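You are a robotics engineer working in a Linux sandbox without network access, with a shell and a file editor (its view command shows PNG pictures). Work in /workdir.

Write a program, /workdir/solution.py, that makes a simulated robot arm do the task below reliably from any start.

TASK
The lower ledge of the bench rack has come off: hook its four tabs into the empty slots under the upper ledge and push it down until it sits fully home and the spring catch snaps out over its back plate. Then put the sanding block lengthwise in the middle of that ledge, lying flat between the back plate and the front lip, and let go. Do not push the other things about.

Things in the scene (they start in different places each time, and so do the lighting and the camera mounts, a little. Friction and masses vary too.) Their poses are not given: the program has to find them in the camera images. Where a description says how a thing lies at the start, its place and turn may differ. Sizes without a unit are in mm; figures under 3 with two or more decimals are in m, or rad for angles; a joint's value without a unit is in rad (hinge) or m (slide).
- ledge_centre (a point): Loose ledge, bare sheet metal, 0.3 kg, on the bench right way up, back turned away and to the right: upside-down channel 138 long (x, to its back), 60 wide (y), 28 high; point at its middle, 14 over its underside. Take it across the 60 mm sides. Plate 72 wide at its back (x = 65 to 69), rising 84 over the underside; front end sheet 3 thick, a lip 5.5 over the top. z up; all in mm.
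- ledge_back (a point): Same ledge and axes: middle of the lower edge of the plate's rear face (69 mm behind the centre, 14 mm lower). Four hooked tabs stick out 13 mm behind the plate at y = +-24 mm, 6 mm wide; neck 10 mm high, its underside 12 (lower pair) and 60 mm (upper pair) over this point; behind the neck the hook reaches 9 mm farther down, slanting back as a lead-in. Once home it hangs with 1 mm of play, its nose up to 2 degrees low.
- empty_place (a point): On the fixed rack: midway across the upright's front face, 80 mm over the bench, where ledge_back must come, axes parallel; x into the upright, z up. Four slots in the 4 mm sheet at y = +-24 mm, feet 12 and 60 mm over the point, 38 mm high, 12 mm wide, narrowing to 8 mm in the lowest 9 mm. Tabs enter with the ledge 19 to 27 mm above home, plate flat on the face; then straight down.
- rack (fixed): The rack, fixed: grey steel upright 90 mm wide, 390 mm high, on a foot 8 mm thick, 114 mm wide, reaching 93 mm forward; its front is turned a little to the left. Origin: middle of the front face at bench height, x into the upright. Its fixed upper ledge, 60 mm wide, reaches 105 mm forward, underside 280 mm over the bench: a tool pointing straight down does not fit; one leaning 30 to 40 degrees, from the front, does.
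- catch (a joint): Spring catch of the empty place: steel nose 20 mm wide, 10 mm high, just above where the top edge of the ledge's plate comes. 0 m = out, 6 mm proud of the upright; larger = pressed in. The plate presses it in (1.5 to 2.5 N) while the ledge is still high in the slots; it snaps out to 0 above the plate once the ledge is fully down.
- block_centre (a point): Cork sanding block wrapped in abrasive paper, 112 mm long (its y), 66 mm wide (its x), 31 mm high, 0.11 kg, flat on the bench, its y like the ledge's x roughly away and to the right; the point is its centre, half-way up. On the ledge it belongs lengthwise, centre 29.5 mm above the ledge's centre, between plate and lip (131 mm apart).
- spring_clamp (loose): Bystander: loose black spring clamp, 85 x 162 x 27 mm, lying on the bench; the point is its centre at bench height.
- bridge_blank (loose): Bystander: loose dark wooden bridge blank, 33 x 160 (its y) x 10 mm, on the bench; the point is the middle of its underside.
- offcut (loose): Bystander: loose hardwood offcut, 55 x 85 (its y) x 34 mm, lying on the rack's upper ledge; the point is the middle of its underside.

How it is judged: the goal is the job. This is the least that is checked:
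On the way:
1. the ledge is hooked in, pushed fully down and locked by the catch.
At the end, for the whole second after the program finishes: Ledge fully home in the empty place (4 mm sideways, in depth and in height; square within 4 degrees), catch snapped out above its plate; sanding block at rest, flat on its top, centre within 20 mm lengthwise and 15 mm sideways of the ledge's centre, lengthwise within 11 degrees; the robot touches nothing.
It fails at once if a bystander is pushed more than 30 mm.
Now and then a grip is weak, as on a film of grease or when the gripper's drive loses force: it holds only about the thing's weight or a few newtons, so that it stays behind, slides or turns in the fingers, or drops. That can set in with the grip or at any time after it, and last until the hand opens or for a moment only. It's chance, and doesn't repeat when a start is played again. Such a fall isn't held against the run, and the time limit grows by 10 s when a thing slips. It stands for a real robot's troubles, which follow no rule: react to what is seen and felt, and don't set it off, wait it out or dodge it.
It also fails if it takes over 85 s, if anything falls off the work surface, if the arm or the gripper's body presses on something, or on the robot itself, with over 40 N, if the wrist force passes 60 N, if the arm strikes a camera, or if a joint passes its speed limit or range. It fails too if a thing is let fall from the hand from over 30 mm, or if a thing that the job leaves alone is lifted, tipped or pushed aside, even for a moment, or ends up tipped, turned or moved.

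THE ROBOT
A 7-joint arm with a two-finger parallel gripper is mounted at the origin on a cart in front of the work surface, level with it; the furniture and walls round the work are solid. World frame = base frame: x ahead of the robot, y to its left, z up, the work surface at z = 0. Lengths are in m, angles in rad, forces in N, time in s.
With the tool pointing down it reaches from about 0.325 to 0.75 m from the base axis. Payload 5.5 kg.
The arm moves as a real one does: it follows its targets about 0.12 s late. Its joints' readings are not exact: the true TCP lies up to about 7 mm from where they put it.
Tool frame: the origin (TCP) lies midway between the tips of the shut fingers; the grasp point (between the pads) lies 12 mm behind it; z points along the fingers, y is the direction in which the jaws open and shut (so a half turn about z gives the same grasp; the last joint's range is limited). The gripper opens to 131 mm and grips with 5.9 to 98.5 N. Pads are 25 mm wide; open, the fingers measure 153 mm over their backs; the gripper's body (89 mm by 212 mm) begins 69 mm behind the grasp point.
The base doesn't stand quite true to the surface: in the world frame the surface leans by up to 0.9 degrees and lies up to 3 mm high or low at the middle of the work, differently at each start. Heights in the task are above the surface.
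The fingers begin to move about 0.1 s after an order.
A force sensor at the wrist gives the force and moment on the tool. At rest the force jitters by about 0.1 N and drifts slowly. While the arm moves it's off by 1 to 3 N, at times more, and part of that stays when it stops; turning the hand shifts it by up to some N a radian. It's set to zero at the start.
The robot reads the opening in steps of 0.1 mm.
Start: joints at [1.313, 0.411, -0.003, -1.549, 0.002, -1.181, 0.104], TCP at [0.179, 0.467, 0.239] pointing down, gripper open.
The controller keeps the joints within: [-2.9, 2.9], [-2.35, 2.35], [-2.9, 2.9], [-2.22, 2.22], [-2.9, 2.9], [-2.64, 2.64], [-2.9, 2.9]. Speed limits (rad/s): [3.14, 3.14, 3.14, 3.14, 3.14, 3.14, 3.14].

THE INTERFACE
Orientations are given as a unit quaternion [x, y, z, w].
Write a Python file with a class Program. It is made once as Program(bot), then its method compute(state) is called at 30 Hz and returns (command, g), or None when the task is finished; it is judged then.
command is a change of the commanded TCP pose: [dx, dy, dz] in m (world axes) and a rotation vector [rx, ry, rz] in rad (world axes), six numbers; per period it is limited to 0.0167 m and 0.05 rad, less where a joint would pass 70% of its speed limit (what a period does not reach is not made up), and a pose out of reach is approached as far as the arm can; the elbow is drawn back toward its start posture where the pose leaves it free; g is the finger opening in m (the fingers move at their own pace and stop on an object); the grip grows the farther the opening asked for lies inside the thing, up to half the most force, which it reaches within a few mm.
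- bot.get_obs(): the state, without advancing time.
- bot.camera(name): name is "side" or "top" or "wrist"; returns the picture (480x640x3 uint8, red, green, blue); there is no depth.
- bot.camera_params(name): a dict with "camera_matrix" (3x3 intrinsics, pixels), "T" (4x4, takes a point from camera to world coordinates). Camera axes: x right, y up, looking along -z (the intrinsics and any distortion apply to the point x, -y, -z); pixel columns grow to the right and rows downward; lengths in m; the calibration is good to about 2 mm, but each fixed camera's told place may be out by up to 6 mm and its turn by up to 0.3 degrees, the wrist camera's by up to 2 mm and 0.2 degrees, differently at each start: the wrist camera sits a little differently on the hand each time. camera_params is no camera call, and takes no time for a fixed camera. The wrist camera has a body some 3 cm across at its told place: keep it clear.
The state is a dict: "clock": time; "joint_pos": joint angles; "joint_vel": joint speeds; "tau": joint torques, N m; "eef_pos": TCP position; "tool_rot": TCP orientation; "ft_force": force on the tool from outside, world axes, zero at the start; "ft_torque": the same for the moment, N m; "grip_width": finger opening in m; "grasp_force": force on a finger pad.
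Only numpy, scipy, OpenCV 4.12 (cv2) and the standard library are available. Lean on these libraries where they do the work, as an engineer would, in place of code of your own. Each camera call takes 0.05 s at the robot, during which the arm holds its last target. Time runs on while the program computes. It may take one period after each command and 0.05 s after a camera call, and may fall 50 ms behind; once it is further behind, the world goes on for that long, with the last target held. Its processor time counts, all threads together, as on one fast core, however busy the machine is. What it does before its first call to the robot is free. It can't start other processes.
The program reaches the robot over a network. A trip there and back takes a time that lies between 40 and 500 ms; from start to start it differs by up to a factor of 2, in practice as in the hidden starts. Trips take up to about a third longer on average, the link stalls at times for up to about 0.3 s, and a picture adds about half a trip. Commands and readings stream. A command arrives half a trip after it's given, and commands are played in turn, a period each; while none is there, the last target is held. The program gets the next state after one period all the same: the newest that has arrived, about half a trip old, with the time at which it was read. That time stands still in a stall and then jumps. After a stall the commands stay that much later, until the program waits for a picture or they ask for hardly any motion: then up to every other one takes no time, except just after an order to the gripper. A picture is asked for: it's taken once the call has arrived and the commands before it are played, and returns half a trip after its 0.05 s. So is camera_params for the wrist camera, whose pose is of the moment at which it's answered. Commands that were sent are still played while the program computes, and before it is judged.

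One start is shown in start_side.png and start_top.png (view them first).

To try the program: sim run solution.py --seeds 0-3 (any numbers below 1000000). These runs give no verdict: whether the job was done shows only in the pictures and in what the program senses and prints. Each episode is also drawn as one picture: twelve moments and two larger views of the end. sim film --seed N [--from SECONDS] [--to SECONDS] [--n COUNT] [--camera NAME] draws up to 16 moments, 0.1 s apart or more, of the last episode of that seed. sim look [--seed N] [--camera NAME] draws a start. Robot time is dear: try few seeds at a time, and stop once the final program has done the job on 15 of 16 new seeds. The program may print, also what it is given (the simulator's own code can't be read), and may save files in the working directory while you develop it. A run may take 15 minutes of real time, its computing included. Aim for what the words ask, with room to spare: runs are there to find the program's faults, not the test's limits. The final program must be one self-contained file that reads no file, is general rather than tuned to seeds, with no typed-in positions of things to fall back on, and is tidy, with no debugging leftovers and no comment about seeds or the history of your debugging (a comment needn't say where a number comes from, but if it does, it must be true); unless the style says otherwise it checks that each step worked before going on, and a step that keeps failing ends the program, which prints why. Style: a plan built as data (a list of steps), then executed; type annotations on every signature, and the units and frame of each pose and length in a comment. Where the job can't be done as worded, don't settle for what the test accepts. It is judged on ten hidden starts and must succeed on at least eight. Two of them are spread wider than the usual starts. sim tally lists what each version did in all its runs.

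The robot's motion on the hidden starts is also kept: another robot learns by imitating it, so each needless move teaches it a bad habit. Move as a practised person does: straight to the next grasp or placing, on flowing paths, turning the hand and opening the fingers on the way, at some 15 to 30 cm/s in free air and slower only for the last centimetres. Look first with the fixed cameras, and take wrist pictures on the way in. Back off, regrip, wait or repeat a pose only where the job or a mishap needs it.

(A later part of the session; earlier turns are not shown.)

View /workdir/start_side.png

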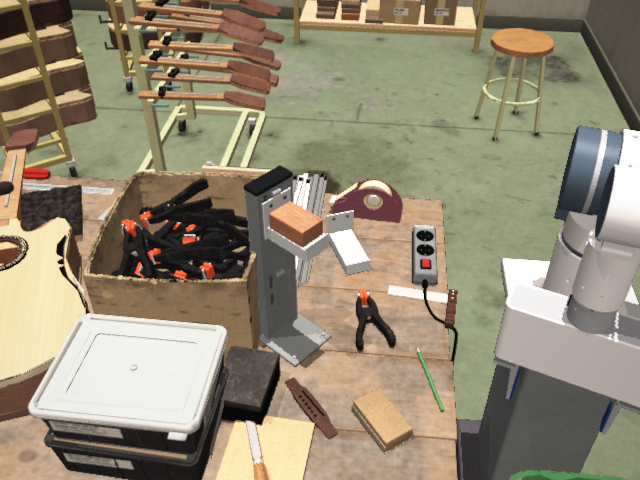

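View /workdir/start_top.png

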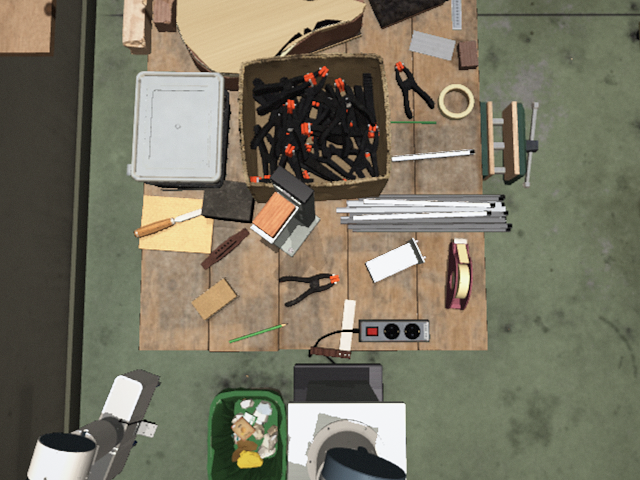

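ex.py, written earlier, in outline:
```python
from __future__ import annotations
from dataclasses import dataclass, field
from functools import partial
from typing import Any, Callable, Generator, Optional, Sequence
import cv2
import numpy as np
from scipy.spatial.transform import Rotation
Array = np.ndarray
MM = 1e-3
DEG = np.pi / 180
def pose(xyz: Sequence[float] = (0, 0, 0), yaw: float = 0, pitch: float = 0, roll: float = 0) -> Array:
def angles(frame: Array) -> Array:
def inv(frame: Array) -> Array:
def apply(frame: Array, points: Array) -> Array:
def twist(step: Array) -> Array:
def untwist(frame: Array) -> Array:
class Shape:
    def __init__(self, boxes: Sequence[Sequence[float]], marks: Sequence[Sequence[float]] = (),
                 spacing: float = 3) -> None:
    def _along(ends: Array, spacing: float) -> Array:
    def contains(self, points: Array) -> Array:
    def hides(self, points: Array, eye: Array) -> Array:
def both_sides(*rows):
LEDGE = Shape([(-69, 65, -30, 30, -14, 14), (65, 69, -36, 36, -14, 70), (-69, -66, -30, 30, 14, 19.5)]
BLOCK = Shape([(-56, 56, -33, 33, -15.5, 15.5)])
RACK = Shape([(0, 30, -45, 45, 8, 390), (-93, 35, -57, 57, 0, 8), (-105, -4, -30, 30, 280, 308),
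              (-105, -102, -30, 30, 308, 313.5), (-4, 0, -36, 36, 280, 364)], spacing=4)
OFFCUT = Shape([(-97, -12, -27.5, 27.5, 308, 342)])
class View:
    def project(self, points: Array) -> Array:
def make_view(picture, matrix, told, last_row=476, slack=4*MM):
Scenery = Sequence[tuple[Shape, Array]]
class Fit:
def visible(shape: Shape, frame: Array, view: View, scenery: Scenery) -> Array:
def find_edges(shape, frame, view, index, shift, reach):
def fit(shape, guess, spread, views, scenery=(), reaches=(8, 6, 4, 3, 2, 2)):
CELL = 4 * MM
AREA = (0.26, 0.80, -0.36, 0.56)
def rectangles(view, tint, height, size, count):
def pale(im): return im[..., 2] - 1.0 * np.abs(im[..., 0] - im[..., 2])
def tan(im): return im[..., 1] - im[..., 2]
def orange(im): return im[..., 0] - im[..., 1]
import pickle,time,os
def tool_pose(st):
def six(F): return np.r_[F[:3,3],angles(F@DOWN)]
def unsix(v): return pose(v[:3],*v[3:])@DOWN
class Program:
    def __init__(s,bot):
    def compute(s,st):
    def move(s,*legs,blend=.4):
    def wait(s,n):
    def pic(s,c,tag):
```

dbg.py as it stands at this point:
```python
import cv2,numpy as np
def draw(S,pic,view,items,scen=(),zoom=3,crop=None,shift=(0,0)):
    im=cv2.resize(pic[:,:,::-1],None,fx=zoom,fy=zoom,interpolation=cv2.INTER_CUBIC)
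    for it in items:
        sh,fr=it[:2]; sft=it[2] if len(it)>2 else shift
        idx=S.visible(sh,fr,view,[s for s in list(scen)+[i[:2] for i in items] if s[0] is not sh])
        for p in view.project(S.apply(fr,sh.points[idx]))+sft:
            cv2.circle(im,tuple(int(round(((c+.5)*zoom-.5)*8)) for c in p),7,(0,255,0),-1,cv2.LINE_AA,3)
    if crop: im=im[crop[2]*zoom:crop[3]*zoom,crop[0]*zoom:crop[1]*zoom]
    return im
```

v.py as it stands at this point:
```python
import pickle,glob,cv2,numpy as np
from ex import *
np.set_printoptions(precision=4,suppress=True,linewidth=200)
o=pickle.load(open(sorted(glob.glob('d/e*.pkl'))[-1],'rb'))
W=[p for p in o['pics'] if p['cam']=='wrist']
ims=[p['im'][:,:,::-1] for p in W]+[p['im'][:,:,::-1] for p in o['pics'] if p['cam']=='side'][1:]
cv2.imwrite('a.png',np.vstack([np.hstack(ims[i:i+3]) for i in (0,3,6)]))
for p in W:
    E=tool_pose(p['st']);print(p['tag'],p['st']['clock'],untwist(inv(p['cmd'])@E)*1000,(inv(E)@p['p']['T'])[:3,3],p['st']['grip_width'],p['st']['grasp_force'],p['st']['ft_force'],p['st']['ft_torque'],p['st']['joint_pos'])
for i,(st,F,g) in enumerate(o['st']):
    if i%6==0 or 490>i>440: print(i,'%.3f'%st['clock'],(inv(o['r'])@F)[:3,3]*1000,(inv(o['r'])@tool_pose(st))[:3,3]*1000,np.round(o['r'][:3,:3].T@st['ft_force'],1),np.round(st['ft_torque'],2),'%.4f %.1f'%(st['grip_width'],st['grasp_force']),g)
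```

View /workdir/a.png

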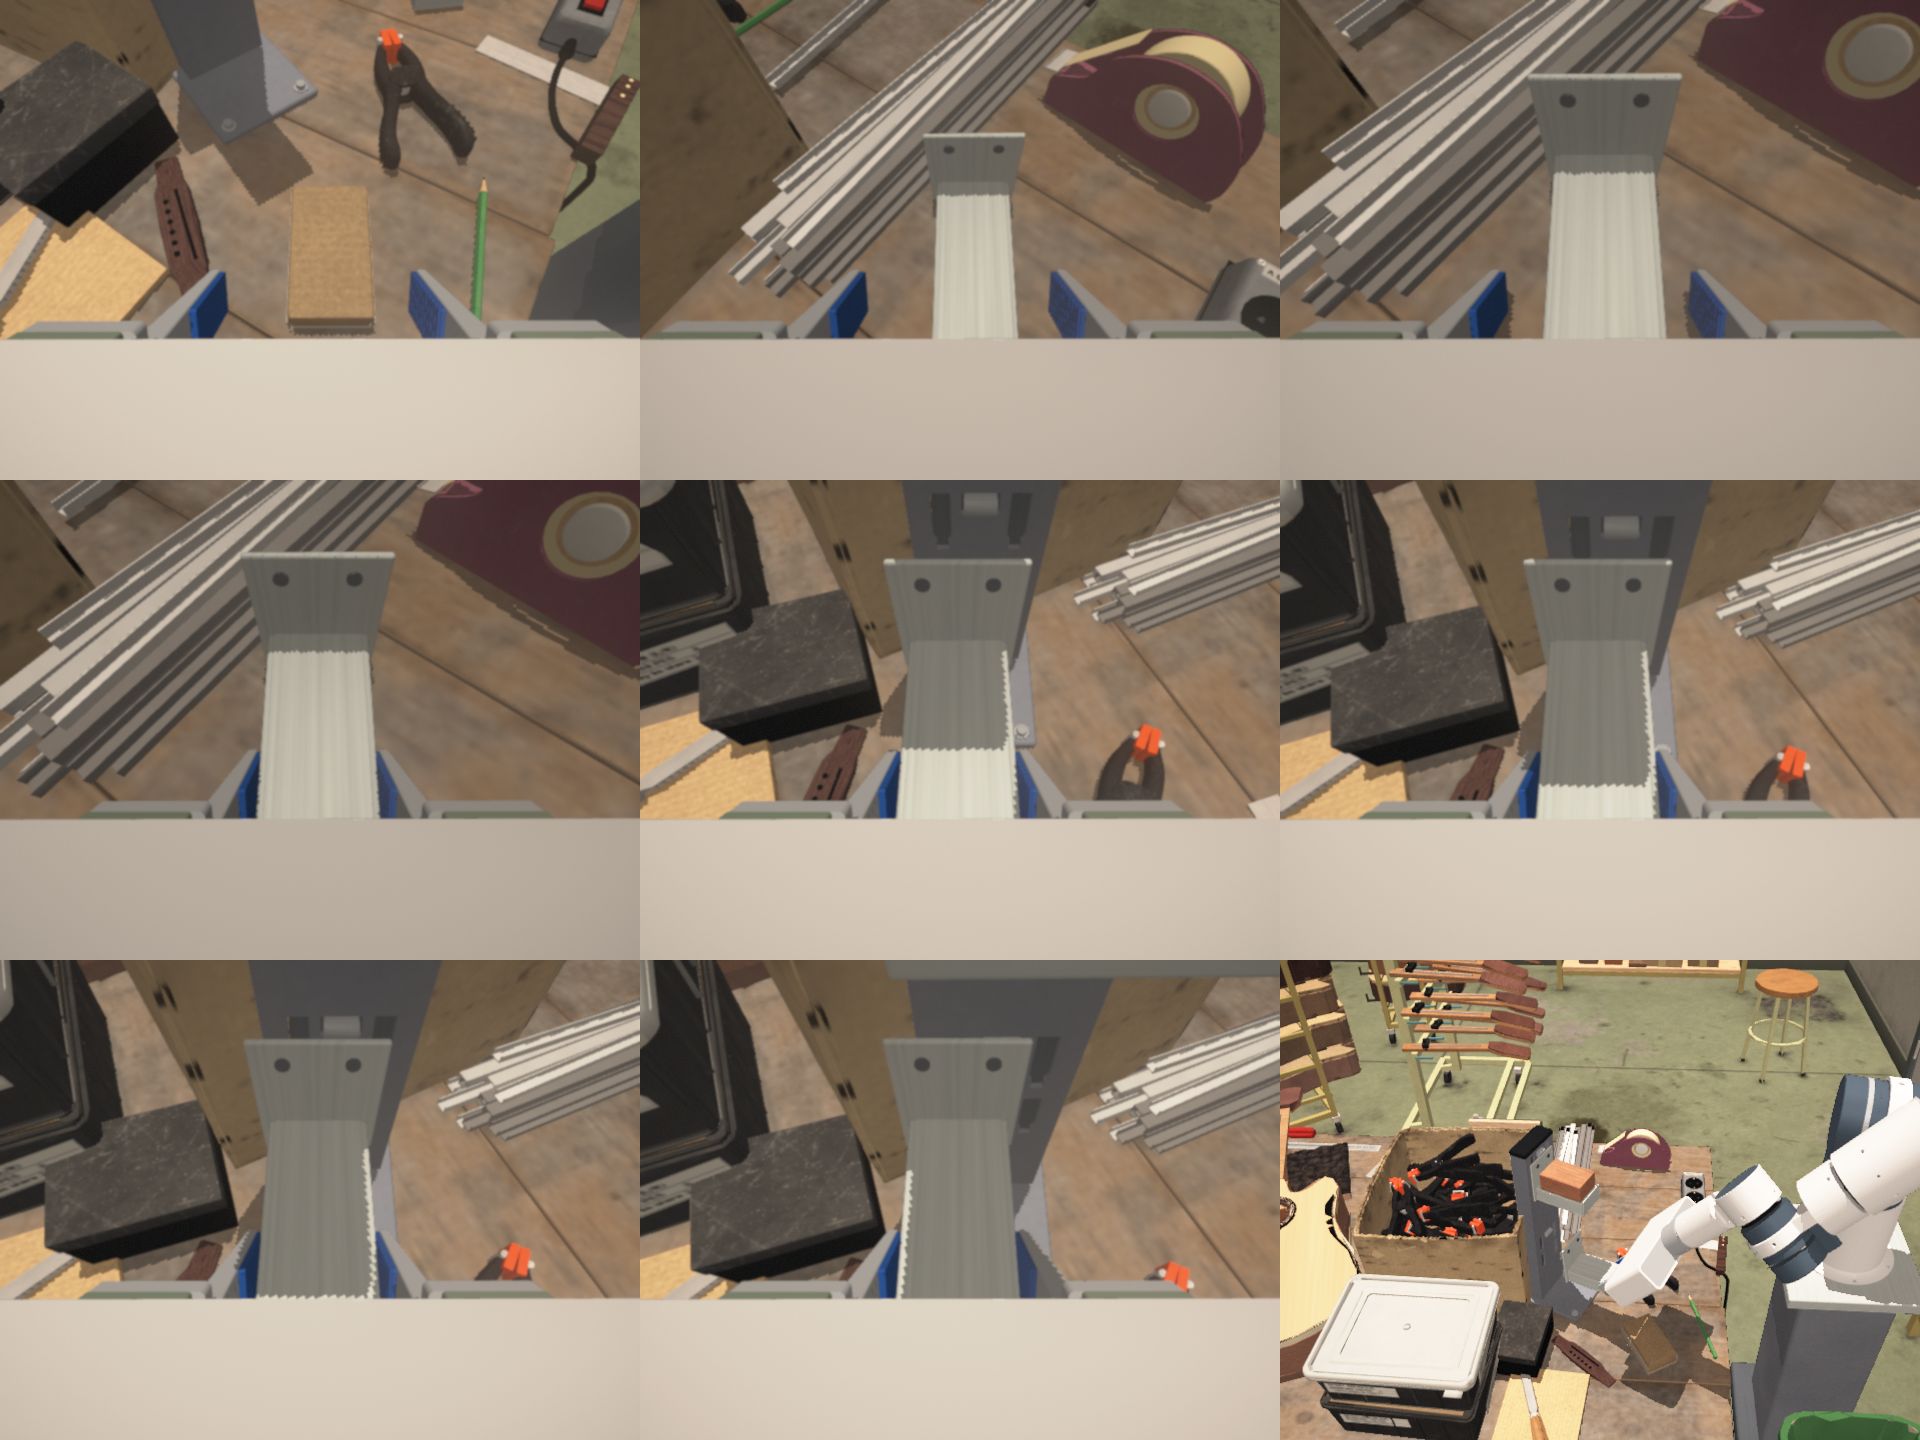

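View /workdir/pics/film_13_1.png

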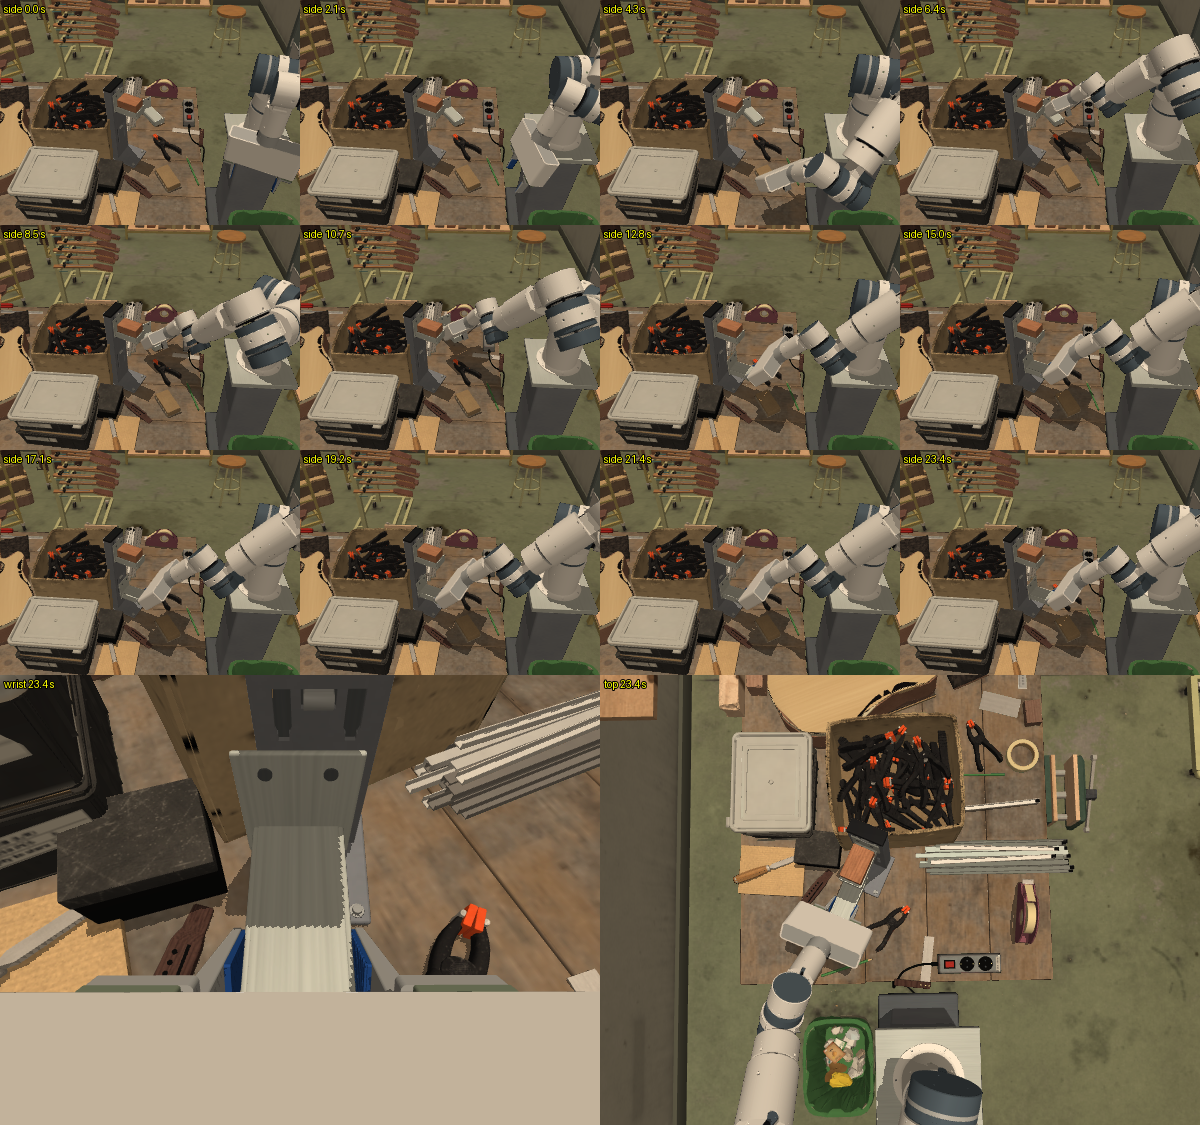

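```bash
cd /workdir; cat > v.py <<'E'
import pickle,glob,cv2,numpy as np
import ex as S
from ex import *
from dbg import draw
np.set_printoptions(precision=2,suppress=True,linewidth=200)
o=pickle.load(open(sorted(glob.glob('d/e*.pkl'))[-1],'rb'))
W={p['tag']:p for p in o['pics'] if p['cam']=='wrist'}
cv2.imwrite('a.png',np.hstack([cv2.resize(W['s60']['im'][:340,230:430,::-1],None,fx=5,fy=5,interpolation=cv2.INTER_CUBIC),cv2.resize(W['block']['im'][20:360,200:400,::-1],None,fx=5,fy=5,interpolation=cv2.INTER_CUBIC)]))
# kinematics
from scipy.optimize import least_squares
Q=np.array([s['joint_pos'] for s,_,_ in o['st']])[::4];E=np.array([tool_pose(s) for s,_,_ in o['st']])[::4]
def fk(p,q,ax):
    T=np.tile(np.eye(4),(len(q),1,1))
    for i in range(7):
        A=np.tile(np.eye(4),(len(q),1,1));A[:,:3,3]=p[3*i:3*i+3];A[:,:3,:3]=Rotation.from_rotvec(q[:,i:i+1]*ax[i]).as_matrix();T=T@A
    return T
import itertools
best=[]
for sg in itertools.product([1,-1],repeat=7):
    ax=np.array([[0,0,1],[0,1,0]]*4)[:7]*np.array(sg)[:,None]
    T=fk(np.zeros(21),Q,ax);D=Rotation.from_matrix(T[:,:3,:3].transpose(0,2,1)@E[:,:3,:3])
    best.append(((D*D.mean().inv()).magnitude().max(),sg,D.mean().as_rotvec()))
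best.sort(key=lambda b:b[0]);print(best[:3])
ax=np.array([[0,0,1],[0,1,0]]*4)[:7]*np.array(best[0][1])[:,None]
def res(p):
    T=fk(p,Q,ax);return np.r_[(T[:,:3,3]+T[:,:3,2]*p[21]-E[:,:3,3]).ravel(),p*1e-4]
r=least_squares(res,np.zeros(22));print(r.x[:21].reshape(7,3)*1000,r.x[21],np.abs(r.fun).max())
E
python3 v.py
```

View /workdir/a.png

```text
[(np.float64(7.894298774154595e-16), (1, 1, 1, -1, 1, -1, 1), array([0.  , 0.  , 3.14])), (np.float64(0.645104678081429), (1, 1, 1, -1, -1, -1, 1), array([-0.13,  0.03,  2.92])), (np.float64(0.7413190061582839), (1, -1, -1, 1, 1, 1, 1), array([ 0.14,  0.31, -2.51]))]
[[  0.    -0.   177.72]
 [  0.    59.7  177.72]
 [ -0.    59.7  218.14]
 [  0.   -48.86 218.14]
 [ -0.   -48.86 174.7 ]
 [  0.   -37.09 174.7 ]
 [ -0.   -37.09 192.1 ]] 0.19210499836109907 2.181449981635762e-05
```

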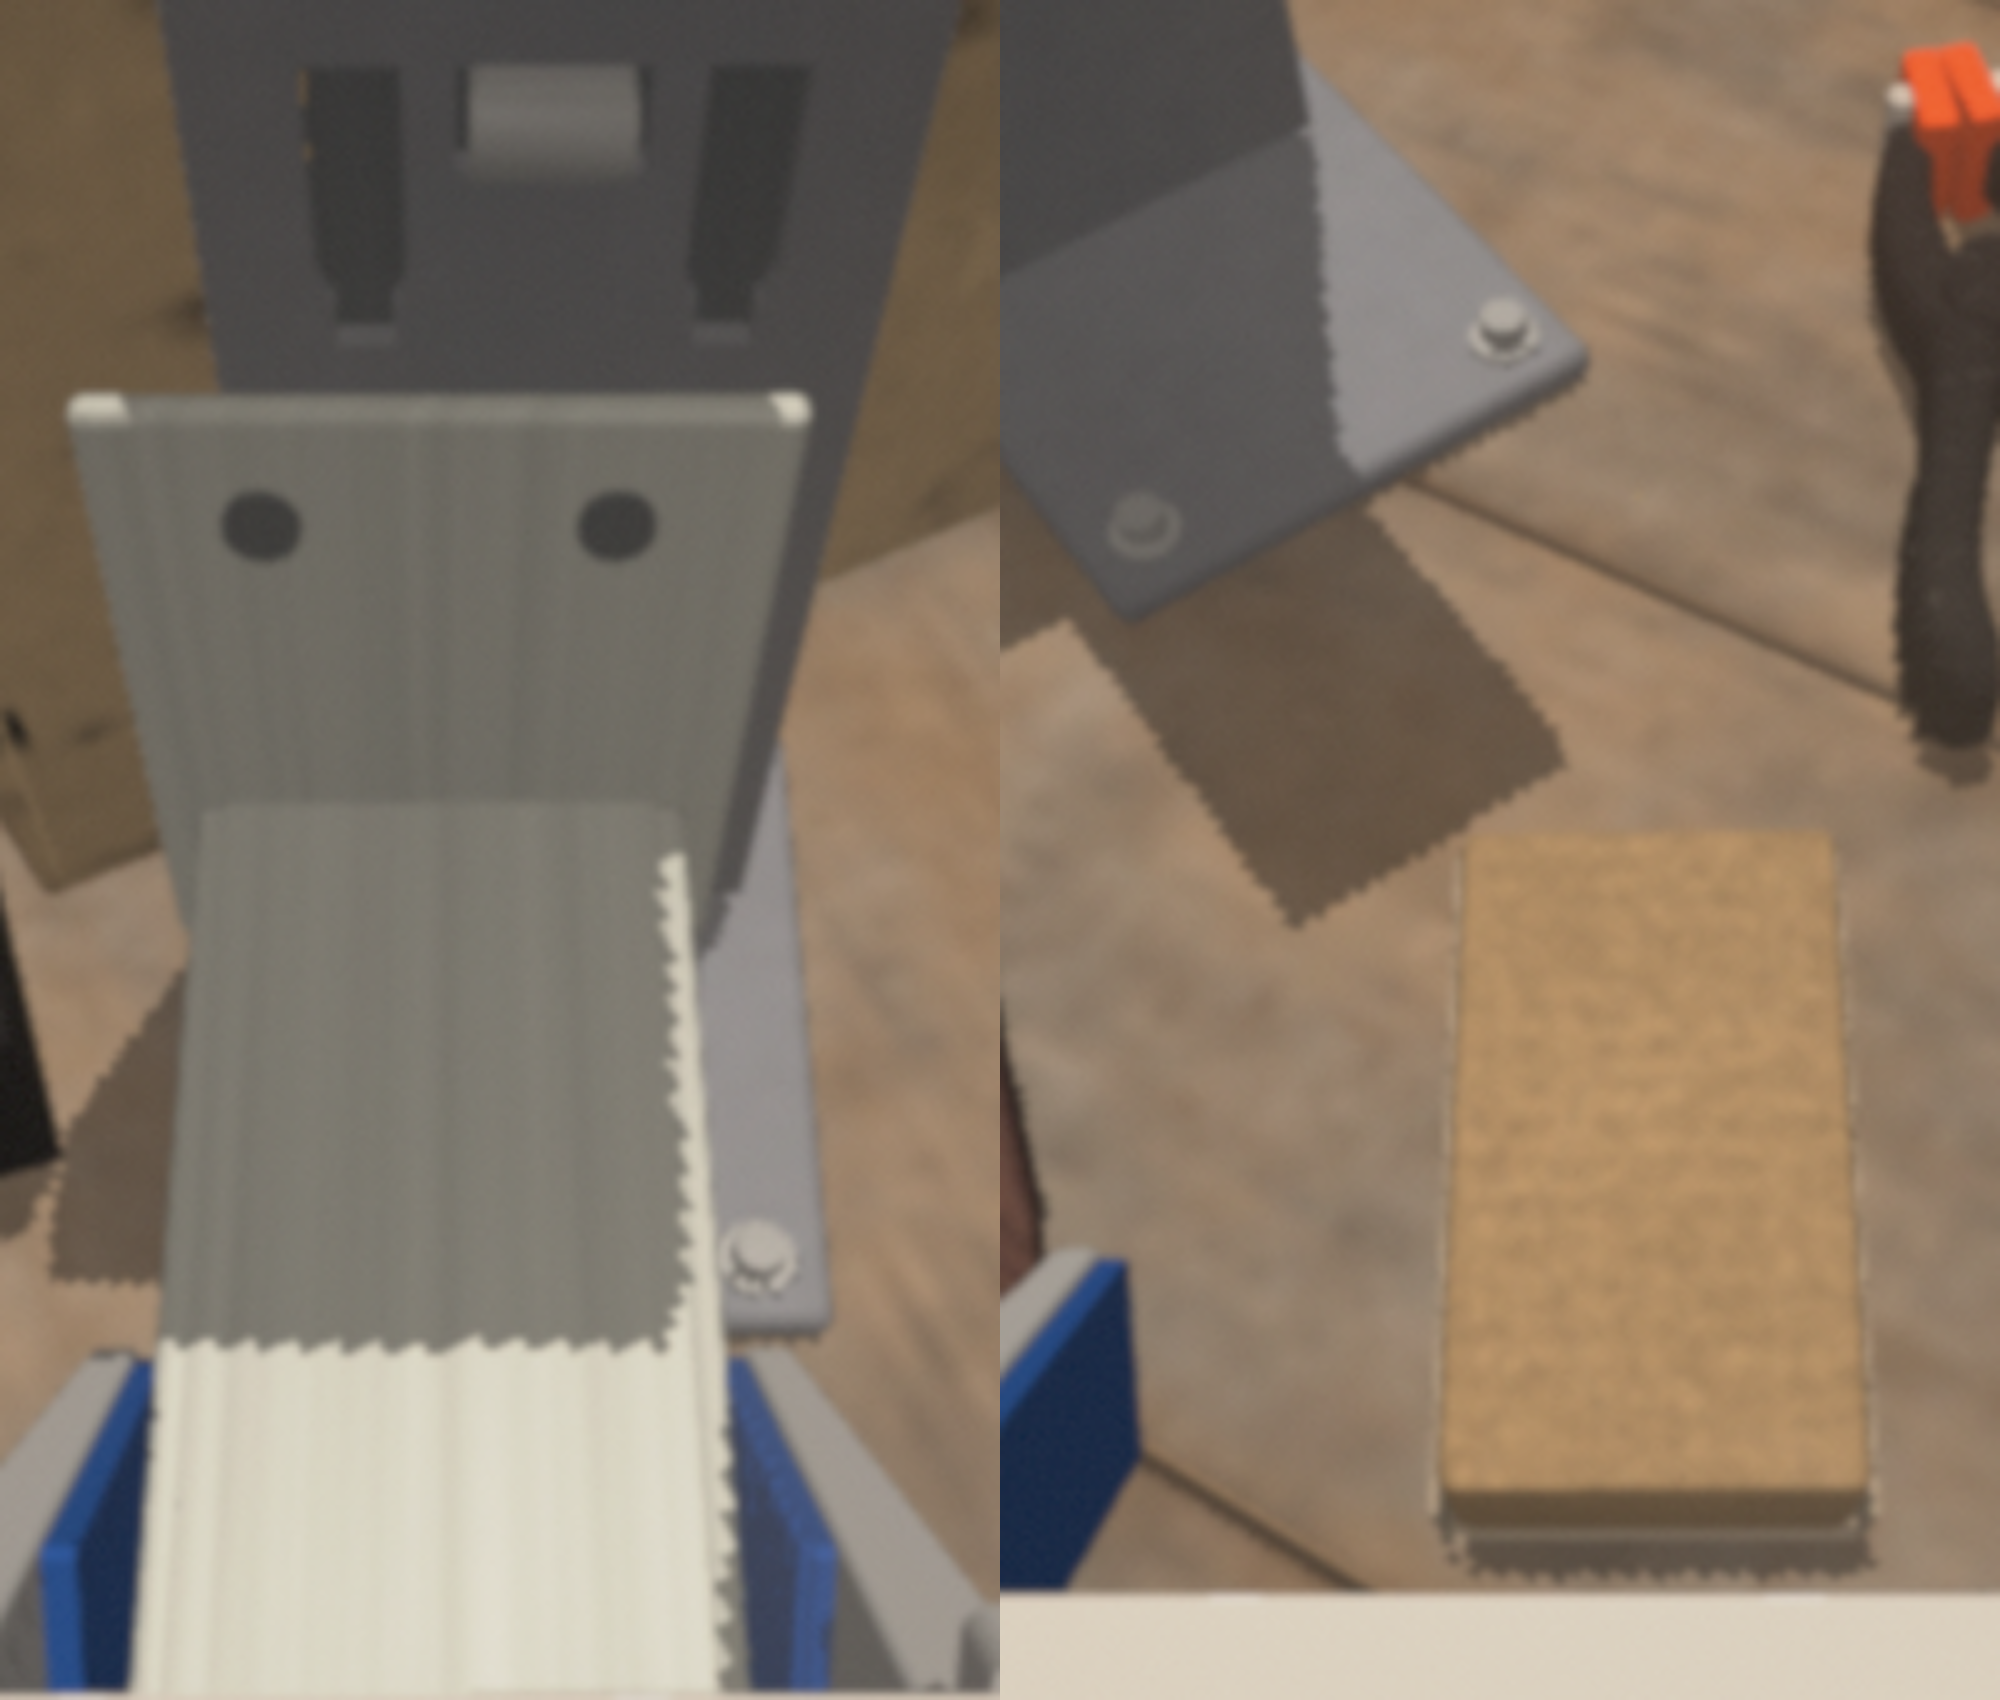

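```bash
cd /workdir; cat > kin.py <<'E'
import numpy as np,cv2
OFF=np.array([[0,0,0],[0,0,.35544],[0,.1194,0],[0,0,.43628],[0,-.09772,0],[0,0,.3494],[0,-.07418,0]])
AX=np.array([[0,0,1],[0,1,0],[0,0,1],[0,-1,0],[0,0,1],[0,-1,0],[0,0,1.]])
LIM=np.array([2.9,2.35,2.9,2.22,2.9,2.64,2.9]);Q0=np.array([1.313,0.411,-0.003,-1.549,0.002,-1.181,0.104])
def fk(q):
    R=np.eye(3);p=np.zeros(3);P=[];A=[]
    for i in range(7):
        p=p+R@OFF[i];P.append(p);A.append(R@AX[i]);R=R@cv2.Rodrigues(AX[i]*q[i])[0]
    p=p+R[:,2]*.3842;T=np.eye(4);T[:3,:3]=R@np.diag([-1,-1,1]);T[:3,3]=p
    P=np.array(P);A=np.array(A)
    return T,np.r_[np.cross(A,p-P).T,A.T],P
def step(q,F,k):
    q0=q
    for it in range(3):
        T,J,_=fk(q);e=np.r_[F[:3,3]-T[:3,3],cv2.Rodrigues(F[:3,:3]@T[:3,:3].T)[0].ravel()]
        Ji=J.T@np.linalg.inv(J@J.T+1e-5*np.eye(6))
        q=np.clip(q+Ji@e+(np.eye(7)-Ji@J)@(Q0-q)*k*(it==0),-LIM,LIM)
    return q
E
cat > v.py <<'E'
import pickle,glob,cv2,numpy as np
from ex import *
import kin
np.set_printoptions(precision=2,suppress=True,linewidth=200)
o=pickle.load(open(sorted(glob.glob('d/e*.pkl'))[-1],'rb'))
for k in (.005,.01,.02,.05,.1):
    q=kin.Q0;Q=[]
    for st,F,g in o['st']: q=kin.step(q,F,k);Q.append(q)
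    print(k,[np.abs(Q[p['i']-1]-p['st']['joint_pos']).max().round(2) for p in o['pics'][2:]])
print(kin.fk(o['pics'][4]['st']['joint_pos'])[2])
for lean in (38,34,30):
  for x,y,a in [(.534,-.095,-52),(.513,-.063,-45),(.491,-.137,-51),(.48,-.05,-40),(.47,-.12,-35),(.5,-.19,-75),(.58,-.06,-75),(.37,.43,-40),(.37,.27,-40),(.43,.27,-35),(.52,.27,-80),(.37,.43,-80)]:
    G=pose((x,y,.014),a*DEG)@pose((-.015,0,-.001),0,-lean*DEG)@DOWN
    q=kin.Q0;a0=six(kin.fk(q)[0]);out=[]
    for F in (pose((0,0,.07))@G,G):
        a1=six(F)
        for t in np.linspace(0,1,60): q=kin.step(q,unsix(a0+(a1-a0)*t),.02)
        a0=a1;T,J,P=kin.fk(q);out+=[q,'err %.1f'%(np.linalg.norm(T[:3,3]-F[:3,3])*1e3)]
    print(lean,x,y,a,*out,'elbow z %.2f'%P[3,2])
E
python3 v.py
```

```text
0.005 [np.float64(0.24), np.float64(0.45), np.float64(0.32), np.float64(0.28), np.float64(0.39), np.float64(0.39), np.float64(0.39), np.float64(0.44), np.float64(0.46), np.float64(0.53)]
0.01 [np.float64(0.25), np.float64(0.56), np.float64(0.47), np.float64(0.45), np.float64(0.51), np.float64(0.52), np.float64(0.52), np.float64(0.54), np.float64(0.55), np.float64(0.57)]
0.02 [np.float64(0.27), np.float64(0.69), np.float64(0.63), np.float64(0.58), np.float64(0.54), np.float64(0.54), np.float64(0.54), np.float64(0.55), np.float64(0.55), np.float64(0.56)]
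0.05 [np.float64(0.26), np.float64(0.85), np.float64(0.73), np.float64(0.64), np.float64(0.51), np.float64(0.51), np.float64(0.51), np.float64(0.53), np.float64(0.54), np.float64(0.56)]
0.1 [np.float64(0.24), np.float64(0.91), np.float64(0.74), np.float64(0.65), np.float64(0.5), np.float64(0.5), np.float64(0.5), np.float64(0.53), np.float64(0.54), np.float64(0.56)]
[[ 0.    0.    0.  ]
 [ 0.    0.    0.36]
 [-0.09  0.08  0.36]
 [ 0.19  0.39  0.48]
 [ 0.23  0.33  0.54]
 [ 0.35  0.15  0.27]
 [ 0.39  0.1   0.32]]
38 0.534 -0.095 -52 [ 0.89  1.16 -0.83 -1.86  0.46 -0.19  0.98] err 0.0 [ 0.86  1.29 -0.76 -1.83  0.66 -0.1   0.87] err 0.0 elbow z 0.48
38 0.513 -0.063 -45 [ 0.98  1.11 -0.79 -1.98  0.5  -0.08  0.89] err 0.0 [ 0.91  1.22 -0.69 -1.94  0.72  0.03  0.73] err 0.0 elbow z 0.51
38 0.491 -0.137 -51 [ 0.82  1.08 -0.78 -2.    0.64 -0.05  0.7 ] err 0.0 [ 0.74  1.17 -0.64 -1.99  0.76  0.1   0.63] err 0.0 elbow z 0.53
38 0.48 -0.05 -40 [ 1.03  1.04 -0.76 -2.09  0.64  0.02  0.7 ] err 0.0 [ 0.92  1.12 -0.58 -2.08  0.78  0.18  0.59] err 0.0 elbow z 0.55
38 0.47 -0.12 -35 [ 0.56  0.73 -0.44 -2.22  0.82  0.29  0.05] err 5.4 [ 0.48  0.92 -0.29 -2.22  0.6   0.55  0.37] err 53.3 elbow z 0.62
38 0.5 -0.19 -75 [ 0.73  1.25 -0.89 -1.73  0.42 -0.42  1.24] err 0.0 [ 0.71  1.39 -0.85 -1.7   0.56 -0.34  1.21] err 0.0 elbow z 0.43
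38 0.58 -0.06 -75 [ 0.83  1.32 -0.88 -1.4   0.29 -0.75  1.54] err 0.0 [ 0.82  1.42 -0.83 -1.4   0.3  -0.66  1.6 ] err 0.0 elbow z 0.42
38 0.37 0.43 -40 [ 1.65  1.28 -0.7  -1.19  0.08 -1.08  1.94] err 0.0 [ 1.64  1.37 -0.66 -1.19  0.08 -0.99  2.01] err 0.0 elbow z 0.44
38 0.37 0.27 -40 [ 1.75  1.23 -0.85 -1.67  0.27 -0.72  1.73] err 0.0 [ 1.74  1.38 -0.83 -1.64  0.41 -0.64  1.69] err 0.0 elbow z 0.44
38 0.43 0.27 -35 [ 1.64  1.25 -0.86 -1.66  0.28 -0.61  1.57] err 0.0 [ 1.63  1.4  -0.84 -1.63  0.42 -0.54  1.53] err 0.0 elbow z 0.43
38 0.52 0.27 -80 [ 1.07  1.37 -0.63 -0.8   0.09 -1.45  2.15] err 0.0 [ 1.05  1.41 -0.49 -0.83 -0.01 -1.37  2.25] err 0.0 elbow z 0.42
38 0.37 0.43 -80 [ 1.27  1.42 -0.44 -0.51  0.04 -1.78  2.47] err 0.0 [ 1.25  1.45 -0.26 -0.56 -0.1  -1.7   2.55] err 0.0 elbow z 0.41
34 0.534 -0.095 -52 [ 0.82  1.08 -0.79 -1.85  0.42 -0.24  0.94] err 0.0 [ 0.78  1.21 -0.72 -1.82  0.6  -0.14  0.83] err 0.0 elbow z 0.51
34 0.513 -0.063 -45 [ 0.91  1.02 -0.76 -1.96  0.44 -0.14  0.87] err 0.0 [ 0.84  1.14 -0.66 -1.93  0.65 -0.02  0.71] err 0.0 elbow z 0.54
34 0.491 -0.137 -51 [ 0.75  1.   -0.74 -1.99  0.51 -0.1   0.75] err 0.0 [ 0.67  1.1  -0.62 -1.98  0.67  0.04  0.62] err 0.0 elbow z 0.55
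34 0.48 -0.05 -40 [ 0.96  0.96 -0.73 -2.08  0.5  -0.03  0.76] err 0.0 [ 0.85  1.06 -0.57 -2.07  0.7   0.12  0.59] err 0.0 elbow z 0.57
34 0.47 -0.12 -35 [ 0.58  0.74 -0.52 -2.18  0.7   0.15  0.15] err 0.0 [ 0.42  0.86 -0.29 -2.22  0.59  0.41  0.28] err 24.0 elbow z 0.64
34 0.5 -0.19 -75 [ 0.66  1.16 -0.84 -1.73  0.38 -0.44  1.21] err 0.0 [ 0.64  1.3  -0.8  -1.7   0.53 -0.35  1.15] err 0.0 elbow z 0.47
34 0.58 -0.06 -75 [ 0.78  1.25 -0.84 -1.4   0.29 -0.75  1.49] err 0.0 [ 0.77  1.36 -0.79 -1.41  0.31 -0.65  1.54] err 0.0 elbow z 0.45
34 0.37 0.43 -40 [ 1.62  1.22 -0.67 -1.22  0.1  -1.05  1.91] err 0.0 [ 1.61  1.32 -0.64 -1.23  0.11 -0.96  1.95] err 0.0 elbow z 0.46
34 0.37 0.27 -40 [ 1.7   1.16 -0.81 -1.69  0.27 -0.7   1.68] err 0.0 [ 1.69  1.32 -0.8  -1.67  0.42 -0.62  1.63] err 0.0 elbow z 0.47
34 0.43 0.27 -35 [ 1.59  1.17 -0.82 -1.67  0.27 -0.61  1.52] err 0.0 [ 1.58  1.32 -0.8  -1.64  0.42 -0.53  1.47] err 0.0 elbow z 0.46
34 0.52 0.27 -80 [ 1.06  1.32 -0.62 -0.86  0.12 -1.39  2.12] err 0.0 [ 1.04  1.37 -0.5  -0.9   0.03 -1.3   2.21] err 0.0 elbow z 0.44
34 0.37 0.43 -80 [ 1.28  1.35 -0.46 -0.62  0.08 -1.68  2.44] err 0.0 [ 1.26  1.39 -0.32 -0.67 -0.02 -1.58  2.52] err 0.0 elbow z 0.43
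30 0.534 -0.095 -52 [ 0.75  1.01 -0.74 -1.82  0.39 -0.3   0.9 ] err 0.0 [ 0.71  1.14 -0.68 -1.81  0.55 -0.19  0.8 ] err 0.0 elbow z 0.54
30 0.513 -0.063 -45 [ 0.83  0.95 -0.72 -1.93  0.4  -0.21  0.83] err 0.0 [ 0.77  1.08 -0.63 -1.92  0.59 -0.08  0.69] err 0.0 elbow z 0.56
30 0.491 -0.137 -51 [ 0.68  0.92 -0.7  -1.97  0.4  -0.16  0.77] err 0.0 [ 0.6   1.04 -0.59 -1.96  0.6  -0.03  0.62] err 0.0 elbow z 0.58
30 0.48 -0.05 -40 [ 0.88  0.89 -0.69 -2.06  0.4  -0.1   0.77] err 0.0 [ 0.78  1.   -0.55 -2.05  0.62  0.05  0.58] err 0.0 elbow z 0.59
30 0.47 -0.12 -35 [ 0.56  0.73 -0.54 -2.15  0.54  0.04  0.27] err 0.0 [ 0.4   0.84 -0.33 -2.21  0.52  0.28  0.3 ] err 0.0 elbow z 0.65
30 0.5 -0.19 -75 [ 0.59  1.09 -0.8  -1.71  0.37 -0.47  1.16] err 0.0 [ 0.57  1.23 -0.75 -1.7   0.51 -0.37  1.09] err 0.0 elbow z 0.50
30 0.58 -0.06 -75 [ 0.73  1.19 -0.79 -1.4   0.29 -0.76  1.44] err 0.0 [ 0.72  1.29 -0.74 -1.41  0.32 -0.66  1.47] err 0.0 elbow z 0.47
30 0.37 0.43 -40 [ 1.58  1.17 -0.64 -1.25  0.11 -1.02  1.87] err 0.0 [ 1.58  1.27 -0.62 -1.26  0.14 -0.92  1.9 ] err 0.0 elbow z 0.48
30 0.37 0.27 -40 [ 1.65  1.09 -0.78 -1.71  0.27 -0.69  1.63] err 0.0 [ 1.64  1.25 -0.77 -1.69  0.43 -0.6   1.56] err 0.0 elbow z 0.49
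30 0.43 0.27 -35 [ 1.53  1.09 -0.77 -1.67  0.26 -0.62  1.48] err 0.0 [ 1.52  1.25 -0.76 -1.65  0.41 -0.52  1.41] err 0.0 elbow z 0.49
30 0.52 0.27 -80 [ 1.05  1.27 -0.61 -0.91  0.15 -1.34  2.09] err 0.0 [ 1.03  1.33 -0.51 -0.95  0.08 -1.23  2.17] err 0.0 elbow z 0.46
30 0.37 0.43 -80 [ 1.28  1.29 -0.47 -0.72  0.12 -1.59  2.42] err 0.0 [ 1.27  1.34 -0.36 -0.77  0.04 -1.48  2.49] err 0.0 elbow z 0.46
```

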